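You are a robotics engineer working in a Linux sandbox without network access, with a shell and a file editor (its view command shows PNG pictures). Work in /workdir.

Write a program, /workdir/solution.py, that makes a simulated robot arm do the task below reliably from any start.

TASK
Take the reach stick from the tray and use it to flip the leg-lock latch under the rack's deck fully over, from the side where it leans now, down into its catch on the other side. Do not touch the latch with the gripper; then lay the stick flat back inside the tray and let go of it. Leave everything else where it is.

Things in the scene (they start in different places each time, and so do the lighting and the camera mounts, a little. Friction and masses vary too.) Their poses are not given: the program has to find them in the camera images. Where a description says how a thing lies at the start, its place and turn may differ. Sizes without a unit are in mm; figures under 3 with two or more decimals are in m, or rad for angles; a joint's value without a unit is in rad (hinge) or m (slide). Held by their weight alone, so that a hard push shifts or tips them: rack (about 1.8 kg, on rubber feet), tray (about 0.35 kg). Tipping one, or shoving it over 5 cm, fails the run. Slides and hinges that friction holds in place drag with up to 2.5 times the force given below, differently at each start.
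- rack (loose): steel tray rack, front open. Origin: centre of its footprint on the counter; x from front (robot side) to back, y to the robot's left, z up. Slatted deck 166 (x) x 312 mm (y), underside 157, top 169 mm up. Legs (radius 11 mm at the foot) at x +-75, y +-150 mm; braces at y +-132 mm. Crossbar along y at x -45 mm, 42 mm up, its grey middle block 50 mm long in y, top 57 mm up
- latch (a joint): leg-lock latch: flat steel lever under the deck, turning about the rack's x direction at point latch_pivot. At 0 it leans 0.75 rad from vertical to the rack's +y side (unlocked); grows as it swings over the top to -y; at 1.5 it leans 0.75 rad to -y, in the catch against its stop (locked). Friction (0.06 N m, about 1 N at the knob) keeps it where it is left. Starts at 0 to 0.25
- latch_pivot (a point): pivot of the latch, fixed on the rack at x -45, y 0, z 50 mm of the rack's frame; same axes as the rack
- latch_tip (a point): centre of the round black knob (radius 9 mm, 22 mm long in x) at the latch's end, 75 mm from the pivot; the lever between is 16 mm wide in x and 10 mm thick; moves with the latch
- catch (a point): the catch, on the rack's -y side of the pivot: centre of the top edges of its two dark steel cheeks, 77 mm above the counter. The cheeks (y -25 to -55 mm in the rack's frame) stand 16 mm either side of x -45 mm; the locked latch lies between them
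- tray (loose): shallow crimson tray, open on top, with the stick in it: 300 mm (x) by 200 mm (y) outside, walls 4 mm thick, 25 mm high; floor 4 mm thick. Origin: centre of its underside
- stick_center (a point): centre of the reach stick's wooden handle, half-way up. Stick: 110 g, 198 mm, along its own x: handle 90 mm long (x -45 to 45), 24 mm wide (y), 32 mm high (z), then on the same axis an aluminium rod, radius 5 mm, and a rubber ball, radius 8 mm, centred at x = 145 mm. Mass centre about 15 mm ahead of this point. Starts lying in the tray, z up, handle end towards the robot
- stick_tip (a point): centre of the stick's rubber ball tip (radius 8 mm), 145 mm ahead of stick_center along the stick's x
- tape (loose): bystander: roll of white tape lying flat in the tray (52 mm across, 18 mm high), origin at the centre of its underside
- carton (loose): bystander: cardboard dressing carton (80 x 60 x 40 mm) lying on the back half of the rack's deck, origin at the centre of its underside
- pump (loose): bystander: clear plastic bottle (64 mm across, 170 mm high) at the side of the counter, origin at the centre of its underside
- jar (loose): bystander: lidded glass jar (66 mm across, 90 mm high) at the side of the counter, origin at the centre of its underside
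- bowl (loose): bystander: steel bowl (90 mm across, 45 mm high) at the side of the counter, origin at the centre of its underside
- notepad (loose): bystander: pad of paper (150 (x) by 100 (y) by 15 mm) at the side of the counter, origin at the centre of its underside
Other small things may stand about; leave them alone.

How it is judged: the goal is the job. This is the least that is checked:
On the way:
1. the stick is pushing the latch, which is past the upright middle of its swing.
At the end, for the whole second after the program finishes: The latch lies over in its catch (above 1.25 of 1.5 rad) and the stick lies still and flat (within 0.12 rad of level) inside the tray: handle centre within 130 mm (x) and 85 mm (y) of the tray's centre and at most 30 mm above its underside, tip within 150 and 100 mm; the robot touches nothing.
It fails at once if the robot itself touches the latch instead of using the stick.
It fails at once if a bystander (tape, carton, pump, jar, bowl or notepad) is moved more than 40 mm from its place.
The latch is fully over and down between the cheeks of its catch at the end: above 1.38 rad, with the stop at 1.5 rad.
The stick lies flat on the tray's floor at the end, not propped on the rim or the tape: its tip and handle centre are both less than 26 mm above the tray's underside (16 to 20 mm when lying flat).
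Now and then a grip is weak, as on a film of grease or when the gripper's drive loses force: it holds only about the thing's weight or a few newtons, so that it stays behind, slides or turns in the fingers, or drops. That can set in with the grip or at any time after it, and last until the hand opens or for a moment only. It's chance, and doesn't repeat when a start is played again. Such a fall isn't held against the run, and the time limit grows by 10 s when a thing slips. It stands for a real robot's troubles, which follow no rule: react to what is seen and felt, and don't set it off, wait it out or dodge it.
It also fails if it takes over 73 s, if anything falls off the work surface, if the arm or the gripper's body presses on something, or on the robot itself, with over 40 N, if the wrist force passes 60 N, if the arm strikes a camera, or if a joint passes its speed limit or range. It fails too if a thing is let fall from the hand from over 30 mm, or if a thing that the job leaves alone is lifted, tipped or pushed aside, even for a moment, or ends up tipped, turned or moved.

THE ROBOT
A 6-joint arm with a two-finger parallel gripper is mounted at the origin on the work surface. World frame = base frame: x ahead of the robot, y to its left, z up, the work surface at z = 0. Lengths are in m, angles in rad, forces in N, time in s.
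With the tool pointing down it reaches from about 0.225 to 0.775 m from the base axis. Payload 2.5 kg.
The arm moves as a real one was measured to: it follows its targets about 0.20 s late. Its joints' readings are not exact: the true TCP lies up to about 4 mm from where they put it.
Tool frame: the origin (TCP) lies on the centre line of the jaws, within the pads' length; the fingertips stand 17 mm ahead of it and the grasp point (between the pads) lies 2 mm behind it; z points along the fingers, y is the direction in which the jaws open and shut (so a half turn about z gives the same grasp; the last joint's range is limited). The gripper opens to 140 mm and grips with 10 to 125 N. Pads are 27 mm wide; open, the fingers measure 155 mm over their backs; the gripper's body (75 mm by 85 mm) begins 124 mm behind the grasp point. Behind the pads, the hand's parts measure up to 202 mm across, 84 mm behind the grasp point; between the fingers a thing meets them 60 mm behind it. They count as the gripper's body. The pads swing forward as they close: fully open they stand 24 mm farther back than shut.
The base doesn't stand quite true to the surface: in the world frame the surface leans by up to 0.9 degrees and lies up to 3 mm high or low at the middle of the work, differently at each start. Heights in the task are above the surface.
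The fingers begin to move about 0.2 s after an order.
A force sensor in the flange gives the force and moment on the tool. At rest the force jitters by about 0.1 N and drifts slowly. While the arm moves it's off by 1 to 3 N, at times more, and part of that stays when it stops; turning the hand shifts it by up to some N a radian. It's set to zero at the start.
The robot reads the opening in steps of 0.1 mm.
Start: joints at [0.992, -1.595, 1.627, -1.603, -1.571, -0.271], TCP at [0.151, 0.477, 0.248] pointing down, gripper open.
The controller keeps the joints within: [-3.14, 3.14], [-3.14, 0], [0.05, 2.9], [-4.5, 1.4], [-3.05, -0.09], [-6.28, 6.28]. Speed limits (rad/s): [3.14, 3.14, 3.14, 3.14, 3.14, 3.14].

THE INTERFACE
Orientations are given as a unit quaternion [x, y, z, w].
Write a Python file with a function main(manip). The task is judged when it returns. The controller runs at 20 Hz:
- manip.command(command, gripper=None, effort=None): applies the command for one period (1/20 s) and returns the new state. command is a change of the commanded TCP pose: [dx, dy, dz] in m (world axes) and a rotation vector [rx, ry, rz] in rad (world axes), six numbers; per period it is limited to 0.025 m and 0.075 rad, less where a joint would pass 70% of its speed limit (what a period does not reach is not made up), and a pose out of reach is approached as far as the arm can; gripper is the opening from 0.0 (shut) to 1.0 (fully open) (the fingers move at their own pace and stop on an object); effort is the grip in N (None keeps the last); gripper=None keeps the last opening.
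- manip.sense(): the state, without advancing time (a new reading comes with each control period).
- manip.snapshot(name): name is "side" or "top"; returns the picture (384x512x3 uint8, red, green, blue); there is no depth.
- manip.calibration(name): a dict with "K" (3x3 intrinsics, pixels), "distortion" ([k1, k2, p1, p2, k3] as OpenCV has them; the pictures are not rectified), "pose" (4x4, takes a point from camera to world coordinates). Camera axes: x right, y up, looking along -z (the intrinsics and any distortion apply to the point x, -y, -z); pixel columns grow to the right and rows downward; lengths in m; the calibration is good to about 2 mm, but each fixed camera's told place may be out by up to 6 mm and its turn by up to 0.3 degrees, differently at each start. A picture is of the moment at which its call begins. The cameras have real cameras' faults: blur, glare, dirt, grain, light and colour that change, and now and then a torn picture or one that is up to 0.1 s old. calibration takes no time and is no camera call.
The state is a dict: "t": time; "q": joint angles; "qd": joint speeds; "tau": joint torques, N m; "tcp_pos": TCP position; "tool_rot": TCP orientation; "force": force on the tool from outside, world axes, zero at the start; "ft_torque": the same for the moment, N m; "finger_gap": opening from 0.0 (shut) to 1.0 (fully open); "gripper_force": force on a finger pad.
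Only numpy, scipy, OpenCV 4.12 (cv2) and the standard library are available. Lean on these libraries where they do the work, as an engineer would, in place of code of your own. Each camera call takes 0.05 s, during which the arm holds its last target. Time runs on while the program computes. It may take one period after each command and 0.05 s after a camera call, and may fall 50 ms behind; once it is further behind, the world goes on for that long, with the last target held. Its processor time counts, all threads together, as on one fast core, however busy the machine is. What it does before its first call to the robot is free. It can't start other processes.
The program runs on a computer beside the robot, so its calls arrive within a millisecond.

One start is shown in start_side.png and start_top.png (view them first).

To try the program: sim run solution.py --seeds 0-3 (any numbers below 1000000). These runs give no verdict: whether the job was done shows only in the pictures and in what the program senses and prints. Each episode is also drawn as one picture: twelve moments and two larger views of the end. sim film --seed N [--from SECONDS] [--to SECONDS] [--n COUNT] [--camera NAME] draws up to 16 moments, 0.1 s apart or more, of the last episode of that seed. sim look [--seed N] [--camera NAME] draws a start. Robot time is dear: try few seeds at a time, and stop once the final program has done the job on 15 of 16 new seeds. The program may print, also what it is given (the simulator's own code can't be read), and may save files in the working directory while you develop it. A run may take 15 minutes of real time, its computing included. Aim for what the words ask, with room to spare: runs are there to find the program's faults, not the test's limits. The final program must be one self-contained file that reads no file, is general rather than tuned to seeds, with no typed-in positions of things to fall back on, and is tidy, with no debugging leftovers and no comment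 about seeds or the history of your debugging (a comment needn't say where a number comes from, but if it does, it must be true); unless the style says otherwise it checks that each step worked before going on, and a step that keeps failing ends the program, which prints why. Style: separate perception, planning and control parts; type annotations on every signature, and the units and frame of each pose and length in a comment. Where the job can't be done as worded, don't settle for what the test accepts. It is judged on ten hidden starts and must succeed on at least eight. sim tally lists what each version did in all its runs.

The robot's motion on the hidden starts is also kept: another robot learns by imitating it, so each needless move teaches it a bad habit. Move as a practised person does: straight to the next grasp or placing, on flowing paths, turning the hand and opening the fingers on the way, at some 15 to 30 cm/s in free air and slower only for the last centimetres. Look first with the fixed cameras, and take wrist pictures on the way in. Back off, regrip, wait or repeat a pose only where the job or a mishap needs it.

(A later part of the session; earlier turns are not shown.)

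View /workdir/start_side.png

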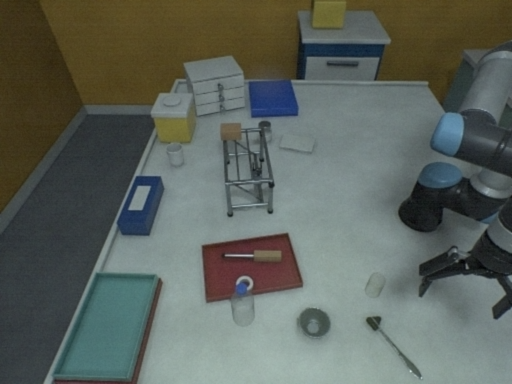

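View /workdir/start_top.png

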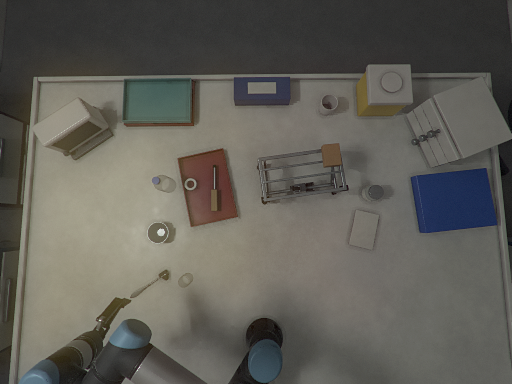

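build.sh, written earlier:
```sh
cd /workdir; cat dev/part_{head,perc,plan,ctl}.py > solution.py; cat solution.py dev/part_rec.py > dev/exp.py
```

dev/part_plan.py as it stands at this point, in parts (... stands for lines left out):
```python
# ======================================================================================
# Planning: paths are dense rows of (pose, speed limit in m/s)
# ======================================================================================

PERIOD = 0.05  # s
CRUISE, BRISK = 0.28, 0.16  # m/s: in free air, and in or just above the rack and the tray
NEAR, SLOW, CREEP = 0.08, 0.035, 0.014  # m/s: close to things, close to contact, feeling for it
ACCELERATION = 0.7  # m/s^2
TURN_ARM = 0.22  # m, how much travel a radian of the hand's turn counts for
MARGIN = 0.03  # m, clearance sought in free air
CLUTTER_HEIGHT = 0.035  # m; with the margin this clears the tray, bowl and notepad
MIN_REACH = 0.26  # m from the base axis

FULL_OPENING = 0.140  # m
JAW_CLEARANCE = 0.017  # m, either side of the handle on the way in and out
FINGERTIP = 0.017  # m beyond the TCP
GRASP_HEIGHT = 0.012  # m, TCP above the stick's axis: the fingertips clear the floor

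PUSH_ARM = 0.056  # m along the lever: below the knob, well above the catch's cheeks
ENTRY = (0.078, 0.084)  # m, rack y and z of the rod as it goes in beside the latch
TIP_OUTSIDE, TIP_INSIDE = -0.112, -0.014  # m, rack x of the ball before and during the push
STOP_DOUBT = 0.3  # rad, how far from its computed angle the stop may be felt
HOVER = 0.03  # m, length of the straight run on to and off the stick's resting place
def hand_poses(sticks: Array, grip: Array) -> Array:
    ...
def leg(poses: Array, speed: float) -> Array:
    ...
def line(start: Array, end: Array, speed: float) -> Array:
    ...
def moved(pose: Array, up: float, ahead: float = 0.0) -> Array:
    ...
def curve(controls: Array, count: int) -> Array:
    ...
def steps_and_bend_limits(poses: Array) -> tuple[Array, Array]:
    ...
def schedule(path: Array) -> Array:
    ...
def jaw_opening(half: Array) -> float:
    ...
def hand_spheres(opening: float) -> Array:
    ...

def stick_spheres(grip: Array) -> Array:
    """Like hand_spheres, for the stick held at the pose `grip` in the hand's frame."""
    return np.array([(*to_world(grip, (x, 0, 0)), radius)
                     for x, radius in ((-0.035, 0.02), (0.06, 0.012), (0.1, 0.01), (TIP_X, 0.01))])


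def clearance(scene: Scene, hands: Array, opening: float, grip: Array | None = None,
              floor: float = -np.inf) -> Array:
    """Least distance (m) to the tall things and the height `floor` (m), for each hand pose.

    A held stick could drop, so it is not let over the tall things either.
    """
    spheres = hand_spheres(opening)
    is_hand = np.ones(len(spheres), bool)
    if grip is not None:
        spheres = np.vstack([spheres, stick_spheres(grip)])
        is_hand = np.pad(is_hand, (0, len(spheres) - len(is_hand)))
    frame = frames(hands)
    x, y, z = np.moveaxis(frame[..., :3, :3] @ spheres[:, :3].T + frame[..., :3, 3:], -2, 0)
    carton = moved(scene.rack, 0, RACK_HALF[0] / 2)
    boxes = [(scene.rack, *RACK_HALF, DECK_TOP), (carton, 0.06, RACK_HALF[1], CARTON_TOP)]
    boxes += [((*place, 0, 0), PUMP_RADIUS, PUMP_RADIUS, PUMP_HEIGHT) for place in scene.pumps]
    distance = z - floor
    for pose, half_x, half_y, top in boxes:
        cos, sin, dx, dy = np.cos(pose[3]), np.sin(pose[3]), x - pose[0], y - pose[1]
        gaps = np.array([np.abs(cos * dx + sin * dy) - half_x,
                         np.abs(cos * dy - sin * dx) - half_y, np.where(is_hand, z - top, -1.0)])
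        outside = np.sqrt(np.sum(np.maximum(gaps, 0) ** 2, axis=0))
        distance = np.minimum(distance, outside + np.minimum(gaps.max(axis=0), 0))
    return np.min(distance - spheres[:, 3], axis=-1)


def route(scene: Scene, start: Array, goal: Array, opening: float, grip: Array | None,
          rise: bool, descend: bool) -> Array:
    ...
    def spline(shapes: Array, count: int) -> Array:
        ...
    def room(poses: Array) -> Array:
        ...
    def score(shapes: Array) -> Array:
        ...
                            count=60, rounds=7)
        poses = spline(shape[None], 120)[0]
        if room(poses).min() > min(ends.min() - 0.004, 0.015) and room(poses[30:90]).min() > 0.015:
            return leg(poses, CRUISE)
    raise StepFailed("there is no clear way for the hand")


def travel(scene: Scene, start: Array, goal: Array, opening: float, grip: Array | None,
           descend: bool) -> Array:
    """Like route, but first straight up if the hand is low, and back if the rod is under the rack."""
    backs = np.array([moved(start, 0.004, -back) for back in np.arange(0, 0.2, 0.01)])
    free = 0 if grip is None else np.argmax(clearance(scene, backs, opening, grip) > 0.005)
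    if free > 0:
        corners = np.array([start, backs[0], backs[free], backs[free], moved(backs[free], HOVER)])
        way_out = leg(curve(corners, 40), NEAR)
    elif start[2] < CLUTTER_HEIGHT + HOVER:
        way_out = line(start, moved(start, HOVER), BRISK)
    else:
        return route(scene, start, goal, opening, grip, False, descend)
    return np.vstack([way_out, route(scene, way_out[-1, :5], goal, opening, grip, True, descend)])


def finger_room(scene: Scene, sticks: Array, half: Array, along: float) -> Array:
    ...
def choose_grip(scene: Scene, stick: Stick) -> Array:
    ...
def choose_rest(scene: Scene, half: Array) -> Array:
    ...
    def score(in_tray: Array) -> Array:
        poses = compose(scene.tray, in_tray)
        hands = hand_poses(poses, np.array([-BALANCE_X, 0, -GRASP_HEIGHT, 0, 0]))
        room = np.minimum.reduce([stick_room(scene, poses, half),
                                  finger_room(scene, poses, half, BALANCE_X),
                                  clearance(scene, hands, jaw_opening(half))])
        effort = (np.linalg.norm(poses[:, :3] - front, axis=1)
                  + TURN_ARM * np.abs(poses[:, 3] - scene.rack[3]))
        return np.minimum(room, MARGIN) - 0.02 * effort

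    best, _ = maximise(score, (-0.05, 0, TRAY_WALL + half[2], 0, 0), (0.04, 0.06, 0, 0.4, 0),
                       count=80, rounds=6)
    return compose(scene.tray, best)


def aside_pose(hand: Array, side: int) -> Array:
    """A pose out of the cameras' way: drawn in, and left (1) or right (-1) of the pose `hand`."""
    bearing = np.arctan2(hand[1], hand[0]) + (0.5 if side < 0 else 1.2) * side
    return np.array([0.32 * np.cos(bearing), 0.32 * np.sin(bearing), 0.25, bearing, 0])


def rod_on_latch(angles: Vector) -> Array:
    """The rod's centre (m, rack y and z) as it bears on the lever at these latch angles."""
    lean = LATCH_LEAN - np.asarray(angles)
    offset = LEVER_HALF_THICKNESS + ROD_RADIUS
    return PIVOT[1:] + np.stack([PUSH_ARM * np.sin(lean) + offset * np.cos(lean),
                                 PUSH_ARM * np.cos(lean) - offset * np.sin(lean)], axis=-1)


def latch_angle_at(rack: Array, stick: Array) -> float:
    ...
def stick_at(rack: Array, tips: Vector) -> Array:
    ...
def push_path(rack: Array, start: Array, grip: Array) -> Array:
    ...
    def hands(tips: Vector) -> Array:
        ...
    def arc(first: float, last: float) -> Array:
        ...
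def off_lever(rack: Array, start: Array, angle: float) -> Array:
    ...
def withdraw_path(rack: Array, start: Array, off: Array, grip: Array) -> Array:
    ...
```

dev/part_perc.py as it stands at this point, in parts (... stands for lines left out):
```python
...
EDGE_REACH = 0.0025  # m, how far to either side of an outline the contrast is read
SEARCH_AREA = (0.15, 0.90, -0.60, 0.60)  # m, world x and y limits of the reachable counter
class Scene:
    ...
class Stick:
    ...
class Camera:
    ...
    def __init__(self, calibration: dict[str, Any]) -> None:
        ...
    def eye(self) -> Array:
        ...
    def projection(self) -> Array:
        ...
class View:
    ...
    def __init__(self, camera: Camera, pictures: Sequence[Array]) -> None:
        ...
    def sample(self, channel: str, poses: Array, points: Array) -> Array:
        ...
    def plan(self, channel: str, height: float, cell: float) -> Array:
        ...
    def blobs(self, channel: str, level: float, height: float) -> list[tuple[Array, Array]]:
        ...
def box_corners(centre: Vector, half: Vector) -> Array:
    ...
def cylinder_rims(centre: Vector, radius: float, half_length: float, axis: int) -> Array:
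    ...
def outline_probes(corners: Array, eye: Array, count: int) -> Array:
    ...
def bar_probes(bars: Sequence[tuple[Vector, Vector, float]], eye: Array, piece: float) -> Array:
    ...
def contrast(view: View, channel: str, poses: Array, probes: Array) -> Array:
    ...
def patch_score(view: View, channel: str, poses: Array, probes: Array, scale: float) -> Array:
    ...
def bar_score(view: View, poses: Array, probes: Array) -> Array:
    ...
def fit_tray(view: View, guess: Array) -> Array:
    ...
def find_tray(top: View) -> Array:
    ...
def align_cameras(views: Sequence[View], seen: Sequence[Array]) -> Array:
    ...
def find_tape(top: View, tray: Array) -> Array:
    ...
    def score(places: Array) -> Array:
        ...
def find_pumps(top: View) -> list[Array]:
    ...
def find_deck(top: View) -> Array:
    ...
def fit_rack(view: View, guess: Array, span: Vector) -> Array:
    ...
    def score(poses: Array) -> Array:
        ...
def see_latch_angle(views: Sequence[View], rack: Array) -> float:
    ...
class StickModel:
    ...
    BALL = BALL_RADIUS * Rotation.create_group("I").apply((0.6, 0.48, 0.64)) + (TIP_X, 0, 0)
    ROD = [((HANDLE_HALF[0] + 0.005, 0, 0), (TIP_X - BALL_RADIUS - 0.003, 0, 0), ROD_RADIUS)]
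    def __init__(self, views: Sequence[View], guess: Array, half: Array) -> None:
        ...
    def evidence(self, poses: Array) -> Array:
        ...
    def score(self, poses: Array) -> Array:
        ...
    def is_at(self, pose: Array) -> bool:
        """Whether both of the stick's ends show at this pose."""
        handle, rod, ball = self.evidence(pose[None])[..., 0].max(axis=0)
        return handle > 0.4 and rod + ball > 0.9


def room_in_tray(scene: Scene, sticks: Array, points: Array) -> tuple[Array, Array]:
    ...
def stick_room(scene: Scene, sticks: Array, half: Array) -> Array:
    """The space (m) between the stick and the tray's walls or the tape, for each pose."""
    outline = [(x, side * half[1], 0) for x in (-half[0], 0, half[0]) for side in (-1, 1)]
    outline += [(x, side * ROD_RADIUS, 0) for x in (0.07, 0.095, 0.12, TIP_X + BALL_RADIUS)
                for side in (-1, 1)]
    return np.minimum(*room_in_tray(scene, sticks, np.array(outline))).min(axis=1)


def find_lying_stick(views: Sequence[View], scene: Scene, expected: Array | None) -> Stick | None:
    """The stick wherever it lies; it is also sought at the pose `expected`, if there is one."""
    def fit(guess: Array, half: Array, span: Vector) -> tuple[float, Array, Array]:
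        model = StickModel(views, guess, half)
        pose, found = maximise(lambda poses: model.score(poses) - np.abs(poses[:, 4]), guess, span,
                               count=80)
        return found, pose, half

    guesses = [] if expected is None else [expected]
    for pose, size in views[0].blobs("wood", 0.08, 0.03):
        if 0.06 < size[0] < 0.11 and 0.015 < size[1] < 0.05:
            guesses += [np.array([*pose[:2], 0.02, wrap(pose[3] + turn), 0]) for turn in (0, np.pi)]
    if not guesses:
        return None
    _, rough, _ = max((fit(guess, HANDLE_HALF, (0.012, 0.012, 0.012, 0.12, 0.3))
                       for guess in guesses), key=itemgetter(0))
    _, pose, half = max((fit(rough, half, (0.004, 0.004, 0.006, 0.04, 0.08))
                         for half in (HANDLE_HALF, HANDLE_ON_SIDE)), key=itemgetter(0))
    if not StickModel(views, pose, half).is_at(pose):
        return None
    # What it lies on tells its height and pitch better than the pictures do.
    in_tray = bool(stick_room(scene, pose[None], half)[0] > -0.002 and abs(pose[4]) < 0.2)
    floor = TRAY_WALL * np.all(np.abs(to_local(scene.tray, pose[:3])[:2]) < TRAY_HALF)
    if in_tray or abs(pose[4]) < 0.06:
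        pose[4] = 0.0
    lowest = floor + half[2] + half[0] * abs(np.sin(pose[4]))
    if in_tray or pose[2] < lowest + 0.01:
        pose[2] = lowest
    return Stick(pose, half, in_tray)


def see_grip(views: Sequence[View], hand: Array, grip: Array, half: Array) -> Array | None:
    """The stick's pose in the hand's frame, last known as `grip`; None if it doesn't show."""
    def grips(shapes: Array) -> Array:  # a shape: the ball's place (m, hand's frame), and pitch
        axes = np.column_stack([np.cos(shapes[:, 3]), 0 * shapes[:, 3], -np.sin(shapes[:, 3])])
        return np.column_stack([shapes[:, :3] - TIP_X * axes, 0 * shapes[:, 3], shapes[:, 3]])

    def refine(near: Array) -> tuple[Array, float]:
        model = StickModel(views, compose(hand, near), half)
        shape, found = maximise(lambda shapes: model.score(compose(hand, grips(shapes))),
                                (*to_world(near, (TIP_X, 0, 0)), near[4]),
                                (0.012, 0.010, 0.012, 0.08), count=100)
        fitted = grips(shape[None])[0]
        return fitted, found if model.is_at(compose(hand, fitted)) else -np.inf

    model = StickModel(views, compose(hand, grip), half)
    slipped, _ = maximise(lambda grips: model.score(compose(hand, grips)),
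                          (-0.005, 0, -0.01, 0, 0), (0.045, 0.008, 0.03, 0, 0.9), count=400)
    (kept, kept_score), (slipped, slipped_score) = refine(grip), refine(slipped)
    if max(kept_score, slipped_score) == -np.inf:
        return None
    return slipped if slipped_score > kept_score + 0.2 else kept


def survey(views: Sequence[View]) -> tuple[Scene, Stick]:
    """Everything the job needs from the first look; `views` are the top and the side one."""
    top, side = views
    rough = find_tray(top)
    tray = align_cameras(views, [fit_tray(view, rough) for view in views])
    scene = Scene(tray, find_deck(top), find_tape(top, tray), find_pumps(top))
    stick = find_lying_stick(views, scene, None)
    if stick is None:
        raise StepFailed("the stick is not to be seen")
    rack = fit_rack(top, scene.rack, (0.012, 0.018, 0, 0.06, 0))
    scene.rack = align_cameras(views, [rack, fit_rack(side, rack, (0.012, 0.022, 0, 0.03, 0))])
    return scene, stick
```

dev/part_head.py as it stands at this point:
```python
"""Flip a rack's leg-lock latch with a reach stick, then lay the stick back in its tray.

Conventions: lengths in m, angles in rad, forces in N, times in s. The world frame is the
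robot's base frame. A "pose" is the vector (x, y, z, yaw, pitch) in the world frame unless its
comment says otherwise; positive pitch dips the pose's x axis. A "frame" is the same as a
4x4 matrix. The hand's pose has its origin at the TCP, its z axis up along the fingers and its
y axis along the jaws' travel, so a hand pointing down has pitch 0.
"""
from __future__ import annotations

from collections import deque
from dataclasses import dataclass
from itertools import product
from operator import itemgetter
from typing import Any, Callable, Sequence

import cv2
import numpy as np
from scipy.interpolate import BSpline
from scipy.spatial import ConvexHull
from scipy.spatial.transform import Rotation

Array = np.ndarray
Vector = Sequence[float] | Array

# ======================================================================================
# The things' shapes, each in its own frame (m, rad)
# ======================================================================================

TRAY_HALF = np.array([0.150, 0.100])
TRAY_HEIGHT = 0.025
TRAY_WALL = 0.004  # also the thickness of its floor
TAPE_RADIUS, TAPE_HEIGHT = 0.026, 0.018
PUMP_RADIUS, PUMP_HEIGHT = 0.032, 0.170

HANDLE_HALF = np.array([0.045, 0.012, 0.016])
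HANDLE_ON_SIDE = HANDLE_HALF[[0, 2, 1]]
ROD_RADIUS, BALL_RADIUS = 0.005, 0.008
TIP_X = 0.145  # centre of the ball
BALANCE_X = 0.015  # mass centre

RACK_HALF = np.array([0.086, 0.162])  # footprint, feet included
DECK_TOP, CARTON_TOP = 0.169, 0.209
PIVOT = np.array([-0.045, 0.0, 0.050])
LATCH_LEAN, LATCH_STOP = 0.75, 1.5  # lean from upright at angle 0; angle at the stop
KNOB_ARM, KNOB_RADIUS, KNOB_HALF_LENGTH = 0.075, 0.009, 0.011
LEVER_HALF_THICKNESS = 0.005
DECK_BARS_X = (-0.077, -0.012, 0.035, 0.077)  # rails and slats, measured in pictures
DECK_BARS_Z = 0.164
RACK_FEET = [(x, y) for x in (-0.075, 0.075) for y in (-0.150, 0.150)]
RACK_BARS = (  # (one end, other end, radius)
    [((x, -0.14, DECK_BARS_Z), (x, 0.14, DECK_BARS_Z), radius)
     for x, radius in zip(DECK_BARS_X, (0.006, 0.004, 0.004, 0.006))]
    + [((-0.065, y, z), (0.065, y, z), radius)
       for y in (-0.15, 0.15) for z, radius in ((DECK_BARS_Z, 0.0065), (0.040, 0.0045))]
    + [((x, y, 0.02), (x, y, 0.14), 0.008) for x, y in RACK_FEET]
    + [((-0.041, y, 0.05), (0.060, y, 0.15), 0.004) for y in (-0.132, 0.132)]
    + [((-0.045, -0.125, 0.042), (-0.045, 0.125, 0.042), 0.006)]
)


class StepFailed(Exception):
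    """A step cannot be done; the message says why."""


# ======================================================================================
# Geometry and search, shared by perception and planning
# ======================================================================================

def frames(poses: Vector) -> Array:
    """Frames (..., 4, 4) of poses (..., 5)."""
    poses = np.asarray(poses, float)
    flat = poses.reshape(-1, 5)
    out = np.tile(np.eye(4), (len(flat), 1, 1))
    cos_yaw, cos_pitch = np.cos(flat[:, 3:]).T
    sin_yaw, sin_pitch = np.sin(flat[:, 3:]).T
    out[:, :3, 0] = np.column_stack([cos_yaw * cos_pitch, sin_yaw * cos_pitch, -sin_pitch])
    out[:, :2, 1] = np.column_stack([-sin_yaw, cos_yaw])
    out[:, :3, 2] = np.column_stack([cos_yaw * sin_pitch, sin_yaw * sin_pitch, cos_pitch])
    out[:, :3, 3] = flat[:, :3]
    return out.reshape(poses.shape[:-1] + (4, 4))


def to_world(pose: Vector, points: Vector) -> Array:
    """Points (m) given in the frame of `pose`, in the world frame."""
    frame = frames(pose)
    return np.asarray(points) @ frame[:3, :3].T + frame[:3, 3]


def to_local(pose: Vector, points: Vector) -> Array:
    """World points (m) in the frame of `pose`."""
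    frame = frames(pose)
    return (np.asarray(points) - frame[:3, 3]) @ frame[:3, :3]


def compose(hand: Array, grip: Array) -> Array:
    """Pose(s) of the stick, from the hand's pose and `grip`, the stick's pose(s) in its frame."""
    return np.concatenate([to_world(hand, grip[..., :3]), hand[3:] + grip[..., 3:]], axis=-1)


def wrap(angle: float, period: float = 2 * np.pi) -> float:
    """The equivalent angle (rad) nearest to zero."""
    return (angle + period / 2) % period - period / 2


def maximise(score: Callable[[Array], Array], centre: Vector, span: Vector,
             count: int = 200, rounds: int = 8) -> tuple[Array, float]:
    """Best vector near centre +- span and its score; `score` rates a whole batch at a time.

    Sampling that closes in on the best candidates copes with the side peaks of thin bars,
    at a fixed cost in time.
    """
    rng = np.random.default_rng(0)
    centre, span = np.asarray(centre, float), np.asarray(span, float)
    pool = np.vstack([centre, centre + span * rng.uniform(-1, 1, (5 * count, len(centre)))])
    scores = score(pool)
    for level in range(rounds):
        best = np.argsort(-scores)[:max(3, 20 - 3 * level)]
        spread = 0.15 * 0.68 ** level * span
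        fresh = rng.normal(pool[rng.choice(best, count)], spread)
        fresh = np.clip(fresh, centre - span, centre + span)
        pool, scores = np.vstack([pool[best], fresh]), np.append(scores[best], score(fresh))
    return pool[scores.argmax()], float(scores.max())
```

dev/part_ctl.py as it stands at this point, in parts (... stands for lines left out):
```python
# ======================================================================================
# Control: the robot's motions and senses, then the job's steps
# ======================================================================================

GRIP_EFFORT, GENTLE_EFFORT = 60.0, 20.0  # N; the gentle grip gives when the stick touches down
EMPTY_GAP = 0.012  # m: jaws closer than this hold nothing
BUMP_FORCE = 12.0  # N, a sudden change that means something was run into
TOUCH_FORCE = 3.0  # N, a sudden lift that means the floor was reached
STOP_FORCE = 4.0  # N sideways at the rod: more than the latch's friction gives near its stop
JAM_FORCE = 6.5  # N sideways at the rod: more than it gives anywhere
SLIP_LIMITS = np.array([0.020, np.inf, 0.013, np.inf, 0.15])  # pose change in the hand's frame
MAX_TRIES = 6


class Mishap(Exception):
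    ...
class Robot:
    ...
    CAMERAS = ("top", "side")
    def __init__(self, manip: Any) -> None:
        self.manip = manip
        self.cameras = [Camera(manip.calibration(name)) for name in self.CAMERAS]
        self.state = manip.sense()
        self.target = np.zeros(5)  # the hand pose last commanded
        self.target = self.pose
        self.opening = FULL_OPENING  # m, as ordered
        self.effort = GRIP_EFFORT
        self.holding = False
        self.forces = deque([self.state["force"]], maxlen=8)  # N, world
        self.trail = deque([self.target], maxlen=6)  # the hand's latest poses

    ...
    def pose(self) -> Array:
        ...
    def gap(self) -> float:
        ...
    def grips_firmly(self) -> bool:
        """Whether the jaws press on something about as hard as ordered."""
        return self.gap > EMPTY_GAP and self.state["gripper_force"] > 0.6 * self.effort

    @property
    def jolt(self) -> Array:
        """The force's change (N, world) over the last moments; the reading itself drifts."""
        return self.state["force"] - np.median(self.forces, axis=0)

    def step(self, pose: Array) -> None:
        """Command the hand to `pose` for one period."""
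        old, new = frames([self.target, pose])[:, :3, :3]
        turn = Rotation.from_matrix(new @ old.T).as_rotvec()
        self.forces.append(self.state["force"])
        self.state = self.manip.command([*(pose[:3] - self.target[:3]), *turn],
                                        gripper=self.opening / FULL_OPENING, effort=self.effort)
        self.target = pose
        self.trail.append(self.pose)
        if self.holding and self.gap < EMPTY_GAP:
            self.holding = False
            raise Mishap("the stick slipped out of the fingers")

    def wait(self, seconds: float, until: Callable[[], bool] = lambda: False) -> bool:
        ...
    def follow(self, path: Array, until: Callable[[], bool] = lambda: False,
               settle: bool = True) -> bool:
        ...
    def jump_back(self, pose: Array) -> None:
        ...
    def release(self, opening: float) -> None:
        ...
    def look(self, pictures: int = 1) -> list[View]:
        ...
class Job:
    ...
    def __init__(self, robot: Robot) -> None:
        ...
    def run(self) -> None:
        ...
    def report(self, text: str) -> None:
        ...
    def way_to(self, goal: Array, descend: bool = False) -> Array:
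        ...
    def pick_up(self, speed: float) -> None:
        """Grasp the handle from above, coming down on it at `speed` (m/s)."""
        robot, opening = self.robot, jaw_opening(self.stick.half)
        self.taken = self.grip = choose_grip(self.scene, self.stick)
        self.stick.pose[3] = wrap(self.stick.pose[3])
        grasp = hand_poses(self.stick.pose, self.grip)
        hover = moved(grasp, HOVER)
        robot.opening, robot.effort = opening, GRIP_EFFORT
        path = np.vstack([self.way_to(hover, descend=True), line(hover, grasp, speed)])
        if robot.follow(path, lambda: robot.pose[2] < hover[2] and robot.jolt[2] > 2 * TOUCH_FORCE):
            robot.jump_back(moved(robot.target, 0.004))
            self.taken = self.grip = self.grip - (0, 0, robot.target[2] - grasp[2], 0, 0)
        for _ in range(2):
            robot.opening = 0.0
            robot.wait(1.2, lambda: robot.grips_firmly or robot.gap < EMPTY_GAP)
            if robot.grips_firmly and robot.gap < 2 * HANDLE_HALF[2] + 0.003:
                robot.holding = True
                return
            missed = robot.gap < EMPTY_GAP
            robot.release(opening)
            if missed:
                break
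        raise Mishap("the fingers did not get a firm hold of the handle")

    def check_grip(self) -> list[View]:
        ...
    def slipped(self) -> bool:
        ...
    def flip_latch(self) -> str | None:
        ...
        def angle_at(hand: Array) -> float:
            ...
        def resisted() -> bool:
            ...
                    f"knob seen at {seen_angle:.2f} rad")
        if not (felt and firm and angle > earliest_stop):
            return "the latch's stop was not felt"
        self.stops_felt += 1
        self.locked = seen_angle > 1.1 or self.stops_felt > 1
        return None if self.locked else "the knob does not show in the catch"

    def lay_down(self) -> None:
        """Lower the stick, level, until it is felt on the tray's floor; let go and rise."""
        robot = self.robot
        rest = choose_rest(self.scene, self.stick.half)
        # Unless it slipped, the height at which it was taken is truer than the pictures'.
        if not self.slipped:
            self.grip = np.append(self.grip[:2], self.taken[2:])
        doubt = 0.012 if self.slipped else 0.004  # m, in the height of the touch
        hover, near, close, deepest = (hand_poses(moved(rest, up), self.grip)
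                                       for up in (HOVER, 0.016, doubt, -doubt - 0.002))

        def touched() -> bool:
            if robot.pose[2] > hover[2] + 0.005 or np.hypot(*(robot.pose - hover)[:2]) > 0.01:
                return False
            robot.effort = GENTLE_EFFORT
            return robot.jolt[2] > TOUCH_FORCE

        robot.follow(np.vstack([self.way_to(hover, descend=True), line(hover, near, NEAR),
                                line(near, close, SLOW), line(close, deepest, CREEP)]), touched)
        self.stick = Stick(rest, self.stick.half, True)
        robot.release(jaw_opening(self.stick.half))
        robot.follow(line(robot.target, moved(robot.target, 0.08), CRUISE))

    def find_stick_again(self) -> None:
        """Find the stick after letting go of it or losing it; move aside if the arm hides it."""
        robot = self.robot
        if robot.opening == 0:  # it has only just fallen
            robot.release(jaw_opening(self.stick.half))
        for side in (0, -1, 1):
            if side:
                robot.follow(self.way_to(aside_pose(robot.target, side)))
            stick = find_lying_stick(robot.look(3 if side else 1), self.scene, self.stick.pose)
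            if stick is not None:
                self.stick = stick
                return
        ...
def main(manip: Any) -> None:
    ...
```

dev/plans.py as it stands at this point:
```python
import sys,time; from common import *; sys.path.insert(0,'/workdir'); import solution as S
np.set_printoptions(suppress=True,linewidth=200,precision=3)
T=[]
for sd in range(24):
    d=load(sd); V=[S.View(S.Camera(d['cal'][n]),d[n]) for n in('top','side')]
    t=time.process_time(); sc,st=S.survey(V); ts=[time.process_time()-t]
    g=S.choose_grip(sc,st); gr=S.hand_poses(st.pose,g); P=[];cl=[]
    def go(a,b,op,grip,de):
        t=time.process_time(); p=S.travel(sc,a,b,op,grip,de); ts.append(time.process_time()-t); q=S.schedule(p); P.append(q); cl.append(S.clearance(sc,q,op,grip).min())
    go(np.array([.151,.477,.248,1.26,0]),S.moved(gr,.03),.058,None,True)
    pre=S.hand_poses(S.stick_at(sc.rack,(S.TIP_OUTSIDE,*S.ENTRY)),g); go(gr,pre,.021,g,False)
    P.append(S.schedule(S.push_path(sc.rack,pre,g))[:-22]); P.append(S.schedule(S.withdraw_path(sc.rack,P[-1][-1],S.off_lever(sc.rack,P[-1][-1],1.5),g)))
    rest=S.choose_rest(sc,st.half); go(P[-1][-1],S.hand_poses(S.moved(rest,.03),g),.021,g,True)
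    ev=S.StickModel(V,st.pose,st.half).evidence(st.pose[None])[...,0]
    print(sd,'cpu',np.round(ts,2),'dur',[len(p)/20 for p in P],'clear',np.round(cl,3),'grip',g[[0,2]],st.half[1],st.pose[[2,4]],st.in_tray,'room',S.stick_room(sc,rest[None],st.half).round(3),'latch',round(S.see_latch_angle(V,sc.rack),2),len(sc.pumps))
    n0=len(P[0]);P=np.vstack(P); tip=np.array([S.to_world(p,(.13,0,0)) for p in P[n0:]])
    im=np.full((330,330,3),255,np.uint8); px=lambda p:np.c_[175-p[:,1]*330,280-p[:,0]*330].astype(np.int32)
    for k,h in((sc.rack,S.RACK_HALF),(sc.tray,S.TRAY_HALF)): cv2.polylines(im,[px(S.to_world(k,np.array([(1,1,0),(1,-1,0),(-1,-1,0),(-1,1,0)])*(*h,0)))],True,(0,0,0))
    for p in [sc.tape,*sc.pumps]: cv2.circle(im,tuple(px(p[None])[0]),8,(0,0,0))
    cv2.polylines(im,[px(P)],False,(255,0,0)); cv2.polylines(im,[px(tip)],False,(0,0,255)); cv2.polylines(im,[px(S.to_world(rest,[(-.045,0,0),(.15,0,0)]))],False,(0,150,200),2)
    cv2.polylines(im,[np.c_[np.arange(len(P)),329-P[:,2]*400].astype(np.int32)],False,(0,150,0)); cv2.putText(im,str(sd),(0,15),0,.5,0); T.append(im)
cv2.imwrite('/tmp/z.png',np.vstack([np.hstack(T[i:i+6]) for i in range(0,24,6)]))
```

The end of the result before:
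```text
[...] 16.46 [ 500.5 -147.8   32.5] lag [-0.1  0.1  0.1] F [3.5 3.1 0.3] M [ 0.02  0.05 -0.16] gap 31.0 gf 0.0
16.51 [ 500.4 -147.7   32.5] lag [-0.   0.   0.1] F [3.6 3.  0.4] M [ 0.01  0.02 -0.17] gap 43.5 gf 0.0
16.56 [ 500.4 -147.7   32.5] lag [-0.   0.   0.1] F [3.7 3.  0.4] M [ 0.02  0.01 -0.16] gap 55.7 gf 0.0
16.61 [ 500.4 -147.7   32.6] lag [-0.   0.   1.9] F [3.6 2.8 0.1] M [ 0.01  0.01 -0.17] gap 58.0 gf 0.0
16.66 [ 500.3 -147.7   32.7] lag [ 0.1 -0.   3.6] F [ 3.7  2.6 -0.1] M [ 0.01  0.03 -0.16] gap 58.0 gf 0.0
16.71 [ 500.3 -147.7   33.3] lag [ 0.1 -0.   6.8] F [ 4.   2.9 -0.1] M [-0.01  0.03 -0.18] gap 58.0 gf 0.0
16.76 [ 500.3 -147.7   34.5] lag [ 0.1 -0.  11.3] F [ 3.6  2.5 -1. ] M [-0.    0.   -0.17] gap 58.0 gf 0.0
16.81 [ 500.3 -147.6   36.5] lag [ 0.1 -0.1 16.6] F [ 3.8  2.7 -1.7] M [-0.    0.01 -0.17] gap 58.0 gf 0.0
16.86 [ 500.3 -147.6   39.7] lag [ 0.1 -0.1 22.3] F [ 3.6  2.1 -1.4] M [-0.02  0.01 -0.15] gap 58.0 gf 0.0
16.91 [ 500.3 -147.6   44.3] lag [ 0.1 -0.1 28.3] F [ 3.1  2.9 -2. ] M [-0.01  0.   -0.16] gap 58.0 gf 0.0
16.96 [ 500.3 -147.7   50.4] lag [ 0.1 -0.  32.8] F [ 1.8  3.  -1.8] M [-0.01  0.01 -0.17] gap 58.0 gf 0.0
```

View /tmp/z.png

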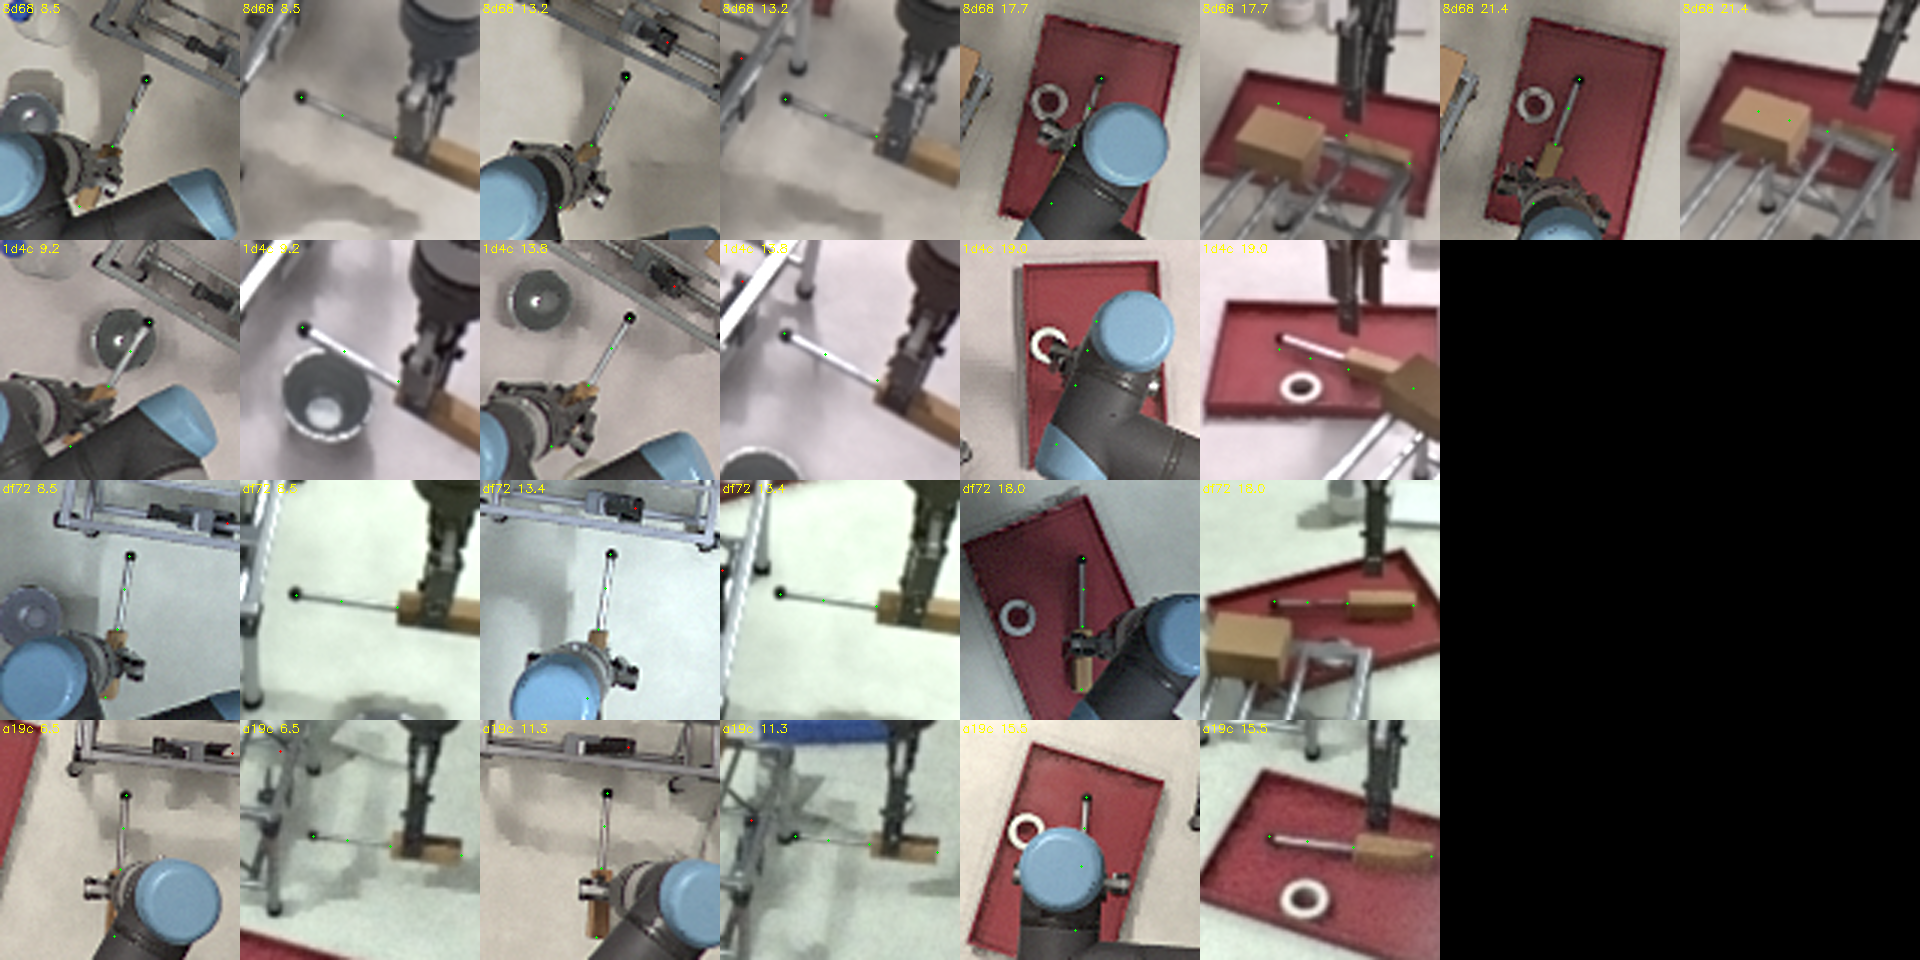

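```bash
cd /workdir; python3 - <<'E'
p=open('dev/part_plan.py').read(); s=open('dev/part_perc.py').read(); c=open('dev/part_ctl.py').read()
def rep(t,a,b):
    assert a in t,a
    return t.replace(a,b)
def between(t,a,b,new):
    i=t.index(a); j=t.index(b,i); return t[:i]+new+t[j:]
p=between(p,'def clearance','def travel','''def clearances(scene: Scene, hands: Array, opening: float, grip: Array | None = None) -> Array:
    """For each hand pose, its least distance (m) to the tall things, the clutter and the base.

    A held stick could drop, so no height counts as clearing the tall things with it.
    """
    spheres = hand_spheres(opening)
    is_hand = np.ones(len(spheres), bool)
    if grip is not None:
        spheres = np.vstack([spheres, stick_spheres(grip)])
        is_hand = np.pad(is_hand, (0, len(spheres) - len(is_hand)))
    frame = frames(hands)
    x, y, z = np.moveaxis(frame[..., :3, :3] @ spheres[:, :3].T + frame[..., :3, 3:], -2, 0)
    carton = moved(scene.rack, 0, RACK_HALF[0] / 2)
    boxes = [(scene.rack, *RACK_HALF, DECK_TOP), (carton, 0.06, RACK_HALF[1], CARTON_TOP)]
    boxes += [((*place, 0, 0), PUMP_RADIUS, PUMP_RADIUS, PUMP_HEIGHT) for place in scene.pumps]
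    distance = np.inf
    for pose, half_x, half_y, top in boxes:
        cos, sin, dx, dy = np.cos(pose[3]), np.sin(pose[3]), x - pose[0], y - pose[1]
        gaps = np.array([np.abs(cos * dx + sin * dy) - half_x,
                         np.abs(cos * dy - sin * dx) - half_y, np.where(is_hand, z - top, -1.0)])
        outside = np.sqrt(np.sum(np.maximum(gaps, 0) ** 2, axis=0))
        distance = np.minimum(distance, outside + np.minimum(gaps.max(axis=0), 0))
    return np.stack([np.min(distance - spheres[:, 3], axis=-1),
                     np.min(z - spheres[:, 3], axis=-1) - CLUTTER_HEIGHT,
                     np.hypot(hands[..., 0], hands[..., 1]) - MIN_REACH], axis=-1)


def route(scene: Scene, start: Array, goal: Array, opening: float, grip: Array | None,
          rise: bool, descend: bool) -> Array:
    """The quickest smooth, clear path between two hand poses, with the jaws at `opening` (m).

    With `rise` it leaves along the hand's z axis, and with `descend` it arrives along it.
    """
    def spline(shapes: Array, count: int) -> Array:
        """A shape: shift of the middle (m, world), its turn (rad), the run of both ends (m)."""
        rows = np.tile([start, start, (start + goal) / 2, goal, goal], (len(shapes), 1, 1))
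        rows[:, 2, :4] += shapes[:, :4]
        for row, end, upright, run in ((1, start, rise, shapes[:, 4:5]),
                                       (3, goal, descend, shapes[:, 5:6])):
            if upright:
                rows[:, row, :3] += run * frames(end)[:3, 2]
            else:
                rows[:, row] += (rows[:, 2] - end) * 0.4
        return curve(rows, count)

    # An end may itself lie inside the margin; the allowance for that fades along the way.
    allowed = np.maximum(MARGIN - clearances(scene, np.array([start, goal]), opening, grip), 0)

    def squeeze(poses: Array) -> Array:
        """How far (m) each path cuts into the margin."""
        fade = np.maximum(1 - np.linspace(0, 4, poses.shape[1]), 0)[:, None]
        wanted = MARGIN - fade * allowed[0] - fade[::-1] * allowed[1]
        return np.max(wanted - clearances(scene, poses, opening, grip), axis=(1, 2), initial=0)

    def score(shapes: Array) -> Array:
        poses = spline(shapes, 24)
        lengths, bend_limits = steps_and_bend_limits(poses)
        speeds = np.minimum(CRUISE, np.pad(bend_limits, ((0, 0), (1, 0)), "edge"))
        climb = 0 if grip is None else poses[..., 2].max(axis=1)
        return -np.sum(lengths / speeds, axis=1) - 3 * climb - 5000 * squeeze(poses) ** 2

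    for reach in (0.12, 0.25, 0.4):  # m, how far the middle may be shifted
        span = (reach, reach, reach if grip is None else 0.06, 2 * reach, 0.045, 0.055)
        shape, _ = maximise(score, (-reach / 2, 0, 0.05, 0, 0.06, 0.07), span, count=60, rounds=7)
        poses = spline(shape[None], 120)
        if squeeze(poses)[0] < 0.012:
            return leg(poses[0], CRUISE)
    raise StepFailed("there is no clear way for the hand")


''')
p=rep(p,"np.argmax(clearance(scene, backs, opening, grip) > 0.005)","np.argmax(clearances(scene, backs, opening, grip)[:, 0] > 0.005)")
p=rep(p,"clearance(scene, hands, jaw_opening(half))])","clearances(scene, hands, jaw_opening(half))[:, 0]])")
p=rep(p,"MIN_REACH = 0.26  # m from the base axis","MIN_REACH = 0.23  # m from the base axis")
p=rep(p,"0.08, 0.035, 0.014","0.08, 0.028, 0.012")
p=between(p,'def aside_pose','def rod_on_latch','''def standby_poses(scene: Scene, hand: Array, opening: float) -> list[Array]:
    """Poses that take the empty hand ever further out of the cameras' view of what is below it."""
    radius, bearing = np.hypot(*hand[:2]), np.arctan2(hand[1], hand[0])
    least, high = MIN_REACH + 2 * MARGIN, CARTON_TOP + MARGIN + FINGERTIP

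    def at(radius: float, turn: float, height: float) -> Array:
        return np.array([radius * np.cos(bearing + turn), radius * np.sin(bearing + turn), height,
                         hand[3] + turn, 0])

    back = at(max(radius - 0.15, least), 0, 0.14)
    if clearances(scene, back, opening)[0] < MARGIN:
        back[2] = high
    return [back, at(least, -0.6, high), at(least, 0.8, high)]


''')
open('dev/part_plan.py','w').write(p)

s=rep(s,"return handle > 0.4 and rod + ball > 0.9","return handle > 0.45 and rod > 0.25 and rod + ball > 1.1")
s=between(s,'def find_lying_stick','def survey','''def find_lying_stick(views: Sequence[View], scene: Scene, expected: Array | None) -> Stick | None:
    """The stick wherever it lies; it is also sought at the pose `expected`, if there is one."""
    def best_fit(guesses: Sequence[Array], halves: Sequence[Array],
                 span: Vector) -> tuple[Array, Array]:
        fits = [(*maximise(StickModel(views, guess, half).score, guess, span, count=80), half)
                for guess, half in product(guesses, halves)]
        pose, _, half = max(fits, key=itemgetter(1))
        return pose, half

    guesses = [] if expected is None else [expected]
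    for pose, size in views[0].blobs("wood", 0.08, 0.03):
        if 0.06 < size[0] < 0.11 and 0.015 < size[1] < 0.05:
            guesses += [np.array([*pose[:2], 0.02, wrap(pose[3] + turn), 0]) for turn in (0, np.pi)]
    if not guesses:
        return None
    pose, _ = best_fit(guesses, [HANDLE_HALF], (0.012, 0.012, 0.01, 0.12, 0))
    pose, half = best_fit([pose], [HANDLE_HALF, HANDLE_ON_SIDE], (0.004, 0.004, 0.004, 0.04, 0))
    # Clear of the walls and the tape it can only lie flat; anywhere else it may be propped up.
    in_tray = bool(stick_room(scene, pose[None], half)[0] > -0.002)
    if not in_tray:
        pose, _ = best_fit([moved(pose, 0.01)], [half], (0.012, 0.012, 0.025, 0.1, 0.45))
    if not StickModel(views, pose, half).is_at(pose):
        return None
    if abs(pose[4]) < 0.08:
        pose[4] = 0.0
    floor = TRAY_WALL * np.all(np.abs(to_local(scene.tray, pose[:3])[:2]) < TRAY_HALF)
    lowest = floor + half[2] + half[0] * abs(np.sin(pose[4]))
    if in_tray or pose[2] < lowest + 0.01:  # what it lies on is surer than the pictures' height
        pose[2] = lowest
    return Stick(pose, half, in_tray)


def see_grip(views: Sequence[View], hand: Array, grip: Array, half: Array) -> Array | None:
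    """The stick's pose in the hand's frame, last known as `grip`; None if it doesn't show."""
    def grips(shapes: Array) -> Array:  # a shape: the ball's place (m, hand's frame), and pitch
        axes = np.column_stack([np.cos(shapes[:, 3]), 0 * shapes[:, 3], -np.sin(shapes[:, 3])])
        return np.column_stack([shapes[:, :3] - TIP_X * axes, 0 * shapes[:, 3], shapes[:, 3]])

    def refine(near: Array, pitch_span: float) -> tuple[Array, float]:
        model = StickModel(views, compose(hand, near), half)
        shape, found = maximise(lambda shapes: model.score(compose(hand, grips(shapes))),
                                (*to_world(near, (TIP_X, 0, 0)), near[4]),
                                (0.012, 0.011, 0.012, pitch_span), count=80)
        fitted = grips(shape[None])[0]
        return fitted, found if model.is_at(compose(hand, fitted)) else -np.inf

    anywhere = StickModel(views, compose(hand, grip), half)
    rough, _ = maximise(lambda batch: anywhere.score(compose(hand, batch)),
                        (-0.005, 0, -0.01, 0, 0), (0.045, 0.008, 0.03, 0, 0.9), count=400)
    (kept, kept_score), (slipped, slipped_score) = refine(grip, 0.0), refine(rough, 0.08)
    if max(kept_score, slipped_score) == -np.inf:
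        return None
    return slipped if slipped_score > kept_score + 0.5 else kept


''')
open('dev/part_perc.py','w').write(s)
p=open('dev/part_plan.py').read()
i=p.index('def moved'); j=p.index('def curve'); mv=p[i:j]; open('dev/part_plan.py','w').write(p[:i]+p[j:])
h=open('dev/part_head.py').read(); open('dev/part_head.py','w').write(rep(h,'def compose(',mv+'def compose('))

c=rep(c,"GRIP_EFFORT, GENTLE_EFFORT = 60.0, 20.0  # N; the gentle grip gives when the stick touches down","GRIP_EFFORT = 60.0  # N")
c=rep(c,"        self.effort = GRIP_EFFORT\n","").replace("self.effort","GRIP_EFFORT")
c=rep(c,"robot.opening, robot.effort = opening, GRIP_EFFORT","robot.opening = opening")
c=between(c,"    def lay_down","def main",'''    def lay_down(self) -> None:
        """Lower the stick, level, until it is felt on the tray's floor, and let go."""
        robot = self.robot
        rest = choose_rest(self.scene, self.stick.half)
        if not self.slipped:  # then the height at which it was taken is truer than the pictures'
            self.grip[2] = self.taken[2]
        doubt = 0.014 if self.slipped else 0.004  # m, in the height of the touch
        hover, near, close, deepest = (hand_poses(moved(rest, up), self.grip)
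                                       for up in (HOVER, doubt + 0.013, doubt, -doubt - 0.002))
        path = np.vstack([self.way_to(hover, descend=True), line(hover, near, NEAR),
                          line(near, close, SLOW), line(close, deepest, CREEP)])
        robot.follow(path, lambda: robot.touches_below(hover, TOUCH_FORCE))
        self.stick = Stick(rest, self.stick.half, True)
        robot.release(jaw_opening(self.stick.half))

    def find_stick_again(self) -> None:
        """Draw the empty hand back and find the stick; move further aside if it is hidden."""
        robot = self.robot
        robot.opening = jaw_opening(self.stick.half)
        for standby in standby_poses(self.scene, robot.target, robot.opening):
            robot.follow(self.way_to(standby))
            for pictures in (1, 3):
                stick = find_lying_stick(robot.look(pictures), self.scene, self.stick.pose)
                if stick is not None:
                    self.stick = stick
                    return
        raise StepFailed("the stick is nowhere to be seen")


''')
c=rep(c,"lambda: robot.pose[2] < hover[2] and robot.jolt[2] > 2 * TOUCH_FORCE","lambda: robot.touches_below(hover, 2 * TOUCH_FORCE)")
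c=rep(c,"    def step(self",'''    def touches_below(self, hover: Array, force: float) -> bool:
        """Whether the hand has come down past the pose `hover` and feels a lift of `force` (N)."""
        offset = self.pose[:3] - hover[:3]
        return offset[2] < 0 and np.hypot(*offset[:2]) < 0.02 and self.jolt[2] > force

    def step(self''')
c=rep(c,"self.taken = self.grip = choose_grip(self.scene, self.stick)","self.grip = choose_grip(self.scene, self.stick)")
c=rep(c,"self.taken = self.grip = self.grip - (0, 0, robot.target[2] - grasp[2], 0, 0)","self.grip[2] -= robot.target[2] - grasp[2]\n        self.taken = self.grip.copy()")
c=rep(c,"TOUCH_FORCE = 3.0","TOUCH_FORCE = 4.0")
open('dev/part_ctl.py','w').write(c)
E
sed -i 's/S.clearance(sc,q,op,grip).min()/S.clearances(sc,q,op,grip)[:,0].min()/' dev/plans.py; bash dev/build.sh; cd dev;  OPENBLAS_NUM_THREADS=1 python3 plans.py | cut -c1-150; cd ..; sim run dev/exp.py --seeds 3-8
```

```text
0 cpu [0.58 0.03 0.04 0.04] dur [2.45, 1.65, 3.3, 1.05, 1.65] clear [0.045 0.016 0.016] grip [-0.015 -0.012] 0.012 [0.02 0.  ] True room [0.03] latch 
1 cpu [0.37 0.03 0.04 0.04] dur [3.25, 2.0, 3.3, 1.05, 1.35] clear [0.047 0.016 0.016] grip [-0.015 -0.012] 0.012 [0.02 0.  ] True room [0.03] latch 0
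2 cpu [0.34 0.03 0.04 0.05] dur [3.0, 1.55, 3.3, 1.05, 1.6] clear [0.139 0.016 0.016] grip [-0.015 -0.012] 0.012 [0.02 0.  ] True room [0.03] latch 0.
3 cpu [0.3  0.03 0.04 0.04] dur [3.6, 2.1, 3.3, 1.05, 1.6] clear [0.104 0.016 0.016] grip [-0.015 -0.012] 0.012 [0.02 0.  ] True room [0.031] latch 0.
4 cpu [0.35 0.03 0.04 0.04] dur [2.9, 1.7, 3.3, 1.05, 1.7] clear [0.132 0.016 0.016] grip [-0.015 -0.012] 0.012 [0.02 0.  ] True room [0.032] latch 0.
5 cpu [0.4  0.03 0.08 0.08] dur [3.75, 3.05, 3.3, 1.05, 2.35] clear [0.029 0.016 0.017] grip [-0.015 -0.012] 0.012 [0.02 0.  ] True room [0.031] latch
6 cpu [0.35 0.03 0.04 0.05] dur [2.8, 1.75, 3.3, 1.05, 1.85] clear [0.054 0.016 0.016] grip [-0.015 -0.012] 0.012 [0.02 0.  ] True room [0.03] latch 0
7 cpu [0.4  0.03 0.09 0.08] dur [3.45, 3.45, 3.3, 1.05, 2.5] clear [0.026 0.016 0.016] grip [-0.015 -0.012] 0.012 [0.02 0.  ] True room [0.03] latch 0
8 cpu [0.34 0.05 0.07 0.07] dur [3.0, 2.25, 3.3, 1.05, 2.35] clear [0.145 0.016 0.017] grip [-0.015 -0.012] 0.012 [0.02 0.  ] True room [0.032] latch 
9 cpu [0.47 0.04 0.05 0.05] dur [3.35, 2.55, 3.3, 1.05, 1.8] clear [0.133 0.016 0.016] grip [-0.015 -0.012] 0.012 [0.02 0.  ] True room [0.03] latch 0
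10 cpu [0.38 0.04 0.05 0.05] dur [2.9, 1.75, 3.3, 1.05, 1.8] clear [0.081 0.016 0.017] grip [-0.015 -0.012] 0.012 [0.02 0.  ] True room [0.03] latch 0
11 cpu [0.4  0.04 0.04 0.04] dur [2.85, 2.0, 3.3, 1.05, 2.15] clear [0.129 0.016 0.016] grip [-0.015 -0.012] 0.012 [0.02 0.  ] True room [0.033] latch
12 cpu [0.39 0.03 0.05 0.06] dur [3.45, 2.5, 3.3, 1.05, 1.85] clear [0.027 0.016 0.016] grip [-0.015 -0.012] 0.012 [0.02 0.  ] True room [0.03] latch 
13 cpu [0.33 0.03 0.04 0.05] dur [3.55, 2.7, 3.3, 1.05, 2.1] clear [0.026 0.016 0.016] grip [-0.015 -0.012] 0.012 [0.02 0.  ] True room [0.03] latch 0
14 cpu [0.3  0.03 0.04 0.04] dur [2.75, 1.9, 3.3, 1.05, 2.05] clear [0.125 0.016 0.016] grip [-0.015 -0.012] 0.012 [0.02 0.  ] True room [0.03] latch 
15 cpu [0.33 0.03 0.05 0.04] dur [3.0, 1.65, 3.3, 1.05, 1.75] clear [0.024 0.016 0.016] grip [-0.015 -0.012] 0.012 [0.02 0.  ] True room [0.03] latch 
16 cpu [0.34 0.03 0.04 0.04] dur [3.25, 2.45, 3.3, 1.05, 1.65] clear [0.111 0.016 0.017] grip [-0.015 -0.012] 0.012 [0.02 0.  ] True room [0.03] latch
17 cpu [0.38 0.04 0.04 0.04] dur [2.6, 1.75, 3.3, 1.05, 1.7] clear [0.08  0.016 0.017] grip [-0.015 -0.012] 0.012 [0.02 0.  ] True room [0.032] latch 
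18 cpu [0.34 0.03 0.09 0.05] dur [3.4, 3.05, 3.3, 1.05, 2.1] clear [0.043 0.016 0.016] grip [-0.02  -0.012] 0.012 [0.02 0.  ] True room [0.03] latch 0
19 cpu [0.45 0.04 0.09 0.09] dur [3.55, 3.5, 3.3, 1.05, 2.85] clear [0.029 0.016 0.016] grip [-0.015 -0.012] 0.012 [0.02 0.  ] True room [0.031] latch
20 cpu [0.32 0.03 0.04 0.05] dur [3.5, 2.95, 3.3, 1.05, 2.1] clear [0.053 0.016 0.017] grip [-0.015 -0.012] 0.012 [0.02 0.  ] True room [0.031] latch 
21 cpu [0.46 0.03 0.05 0.04] dur [2.75, 1.6, 3.3, 1.05, 1.75] clear [0.112 0.016 0.016] grip [-0.015 -0.012] 0.012 [0.02 0.  ] True room [0.042] latch
22 cpu [0.33 0.04 0.05 0.05] dur [3.45, 2.55, 3.3, 1.05, 1.75] clear [0.118 0.016 0.017] grip [-0.015 -0.012] 0.012 [0.02 0.  ] True room [0.031] latc
23 cpu [0.37 0.03 0.08 0.08] dur [3.55, 3.2, 3.3, 1.05, 2.55] clear [0.039 0.016 0.017] grip [-0.015 -0.012] 0.012 [0.02 0.  ] True room [0.03] latch 
seed 3: ran (19.17 s, 0.47 s of it while the program computed)
  peaks (forces smoothed over 0.04 s; joint_speed as a share of its limit): {'wrist_N': 12.83, 'joint_speed': 0.22}
  printed:
       grip [-21.  -4. -22.   0.   0.]
       grip [-19.  -2. -19.   0.   0.]
     13.0 s  push stopped at 1.58 rad, knob seen at 1.45 rad
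     17.8 s  done: the latch is in its catch and the stick lies in the tray
    ID 613c0f48
seed 4: ran (17.85 s, 0.45 s of it while the program computed)
  peaks (forces smoothed over 0.04 s; joint_speed as a share of its limit): {'wrist_N': 11.64, 'joint_speed': 0.2}
  printed:
       grip [-16.   1. -16.   0.   0.]
       grip [-14.   0. -17.   0.   0.]
     11.6 s  push stopped at 1.58 rad, knob seen at 1.50 rad
     16.5 s  done: the latch is in its catch and the stick lies in the tray
    ID 697dd45a
seed 5: ran (20.85 s, 0.5 s of it while the program computed)
  peaks (forces smoothed over 0.04 s; joint_speed as a share of its limit): {'wrist_N': 16.26, 'joint_speed': 0.23}
  printed:
       grip [-12.   1. -21.   0.   0.]
       grip [-12.   2. -21.   0.   0.]
     13.8 s  push stopped at 1.55 rad, knob seen at 1.30 rad
     19.5 s  done: the latch is in its catch and the stick lies in the tray
    ID 566dabf8
seed 6: ran (18.07 s, 0.42 s of it while the program computed)
  peaks (forces smoothed over 0.04 s; joint_speed as a share of its limit): {'wrist_N': 13.31, 'joint_speed': 0.22}
  printed:
       grip [-17.   1. -18.   0.   0.]
       grip [-15.  -4. -21.   0.   0.]
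     11.7 s  push stopped at 1.68 rad, knob seen at 1.50 rad
     16.7 s  done: the latch is in its catch and the stick lies in the tray
    ID 094d47ba
seed 7: ran (21.26 s, 0.51 s of it while the program computed)
  peaks (forces smoothed over 0.04 s; joint_speed as a share of its limit): {'wrist_N': 16.5, 'joint_speed': 0.39}
  printed:
       grip [-20.   0. -22.   0.   0.]
       grip [-19.   1. -19.   0.   0.]
     14.1 s  push stopped at 1.57 rad, knob seen at 1.50 rad
     19.9 s  done: the latch is in its catch and the stick lies in the tray
    ID df00c093
seed 8: ran (19.22 s, 0.42 s of it while the program computed)
  peaks (forces smoothed over 0.04 s; joint_speed as a share of its limit): {'wrist_N': 14.21, 'joint_speed': 0.23}
  printed:
       grip [-17.  -9. -18.   0.   0.]
       grip [-17.  -9. -17.   0.   0.]
     12.2 s  push stopped at 1.57 rad, knob seen at 1.50 rad
     17.8 s  done: the latch is in its catch and the stick lies in the tray
    ID c49157cd
seed 3 drawn, picture: /workdir/pics/film_36_3.png
seed 4 drawn, picture: /workdir/pics/film_36_4.png
seed 5 drawn, picture: /workdir/pics/film_36_5.png
seed 6 drawn, picture: /workdir/pics/film_36_6.png
seed 7 drawn, picture: /workdir/pics/film_36_7.png
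seed 8 drawn, picture: /workdir/pics/film_36_8.png
6 run
```

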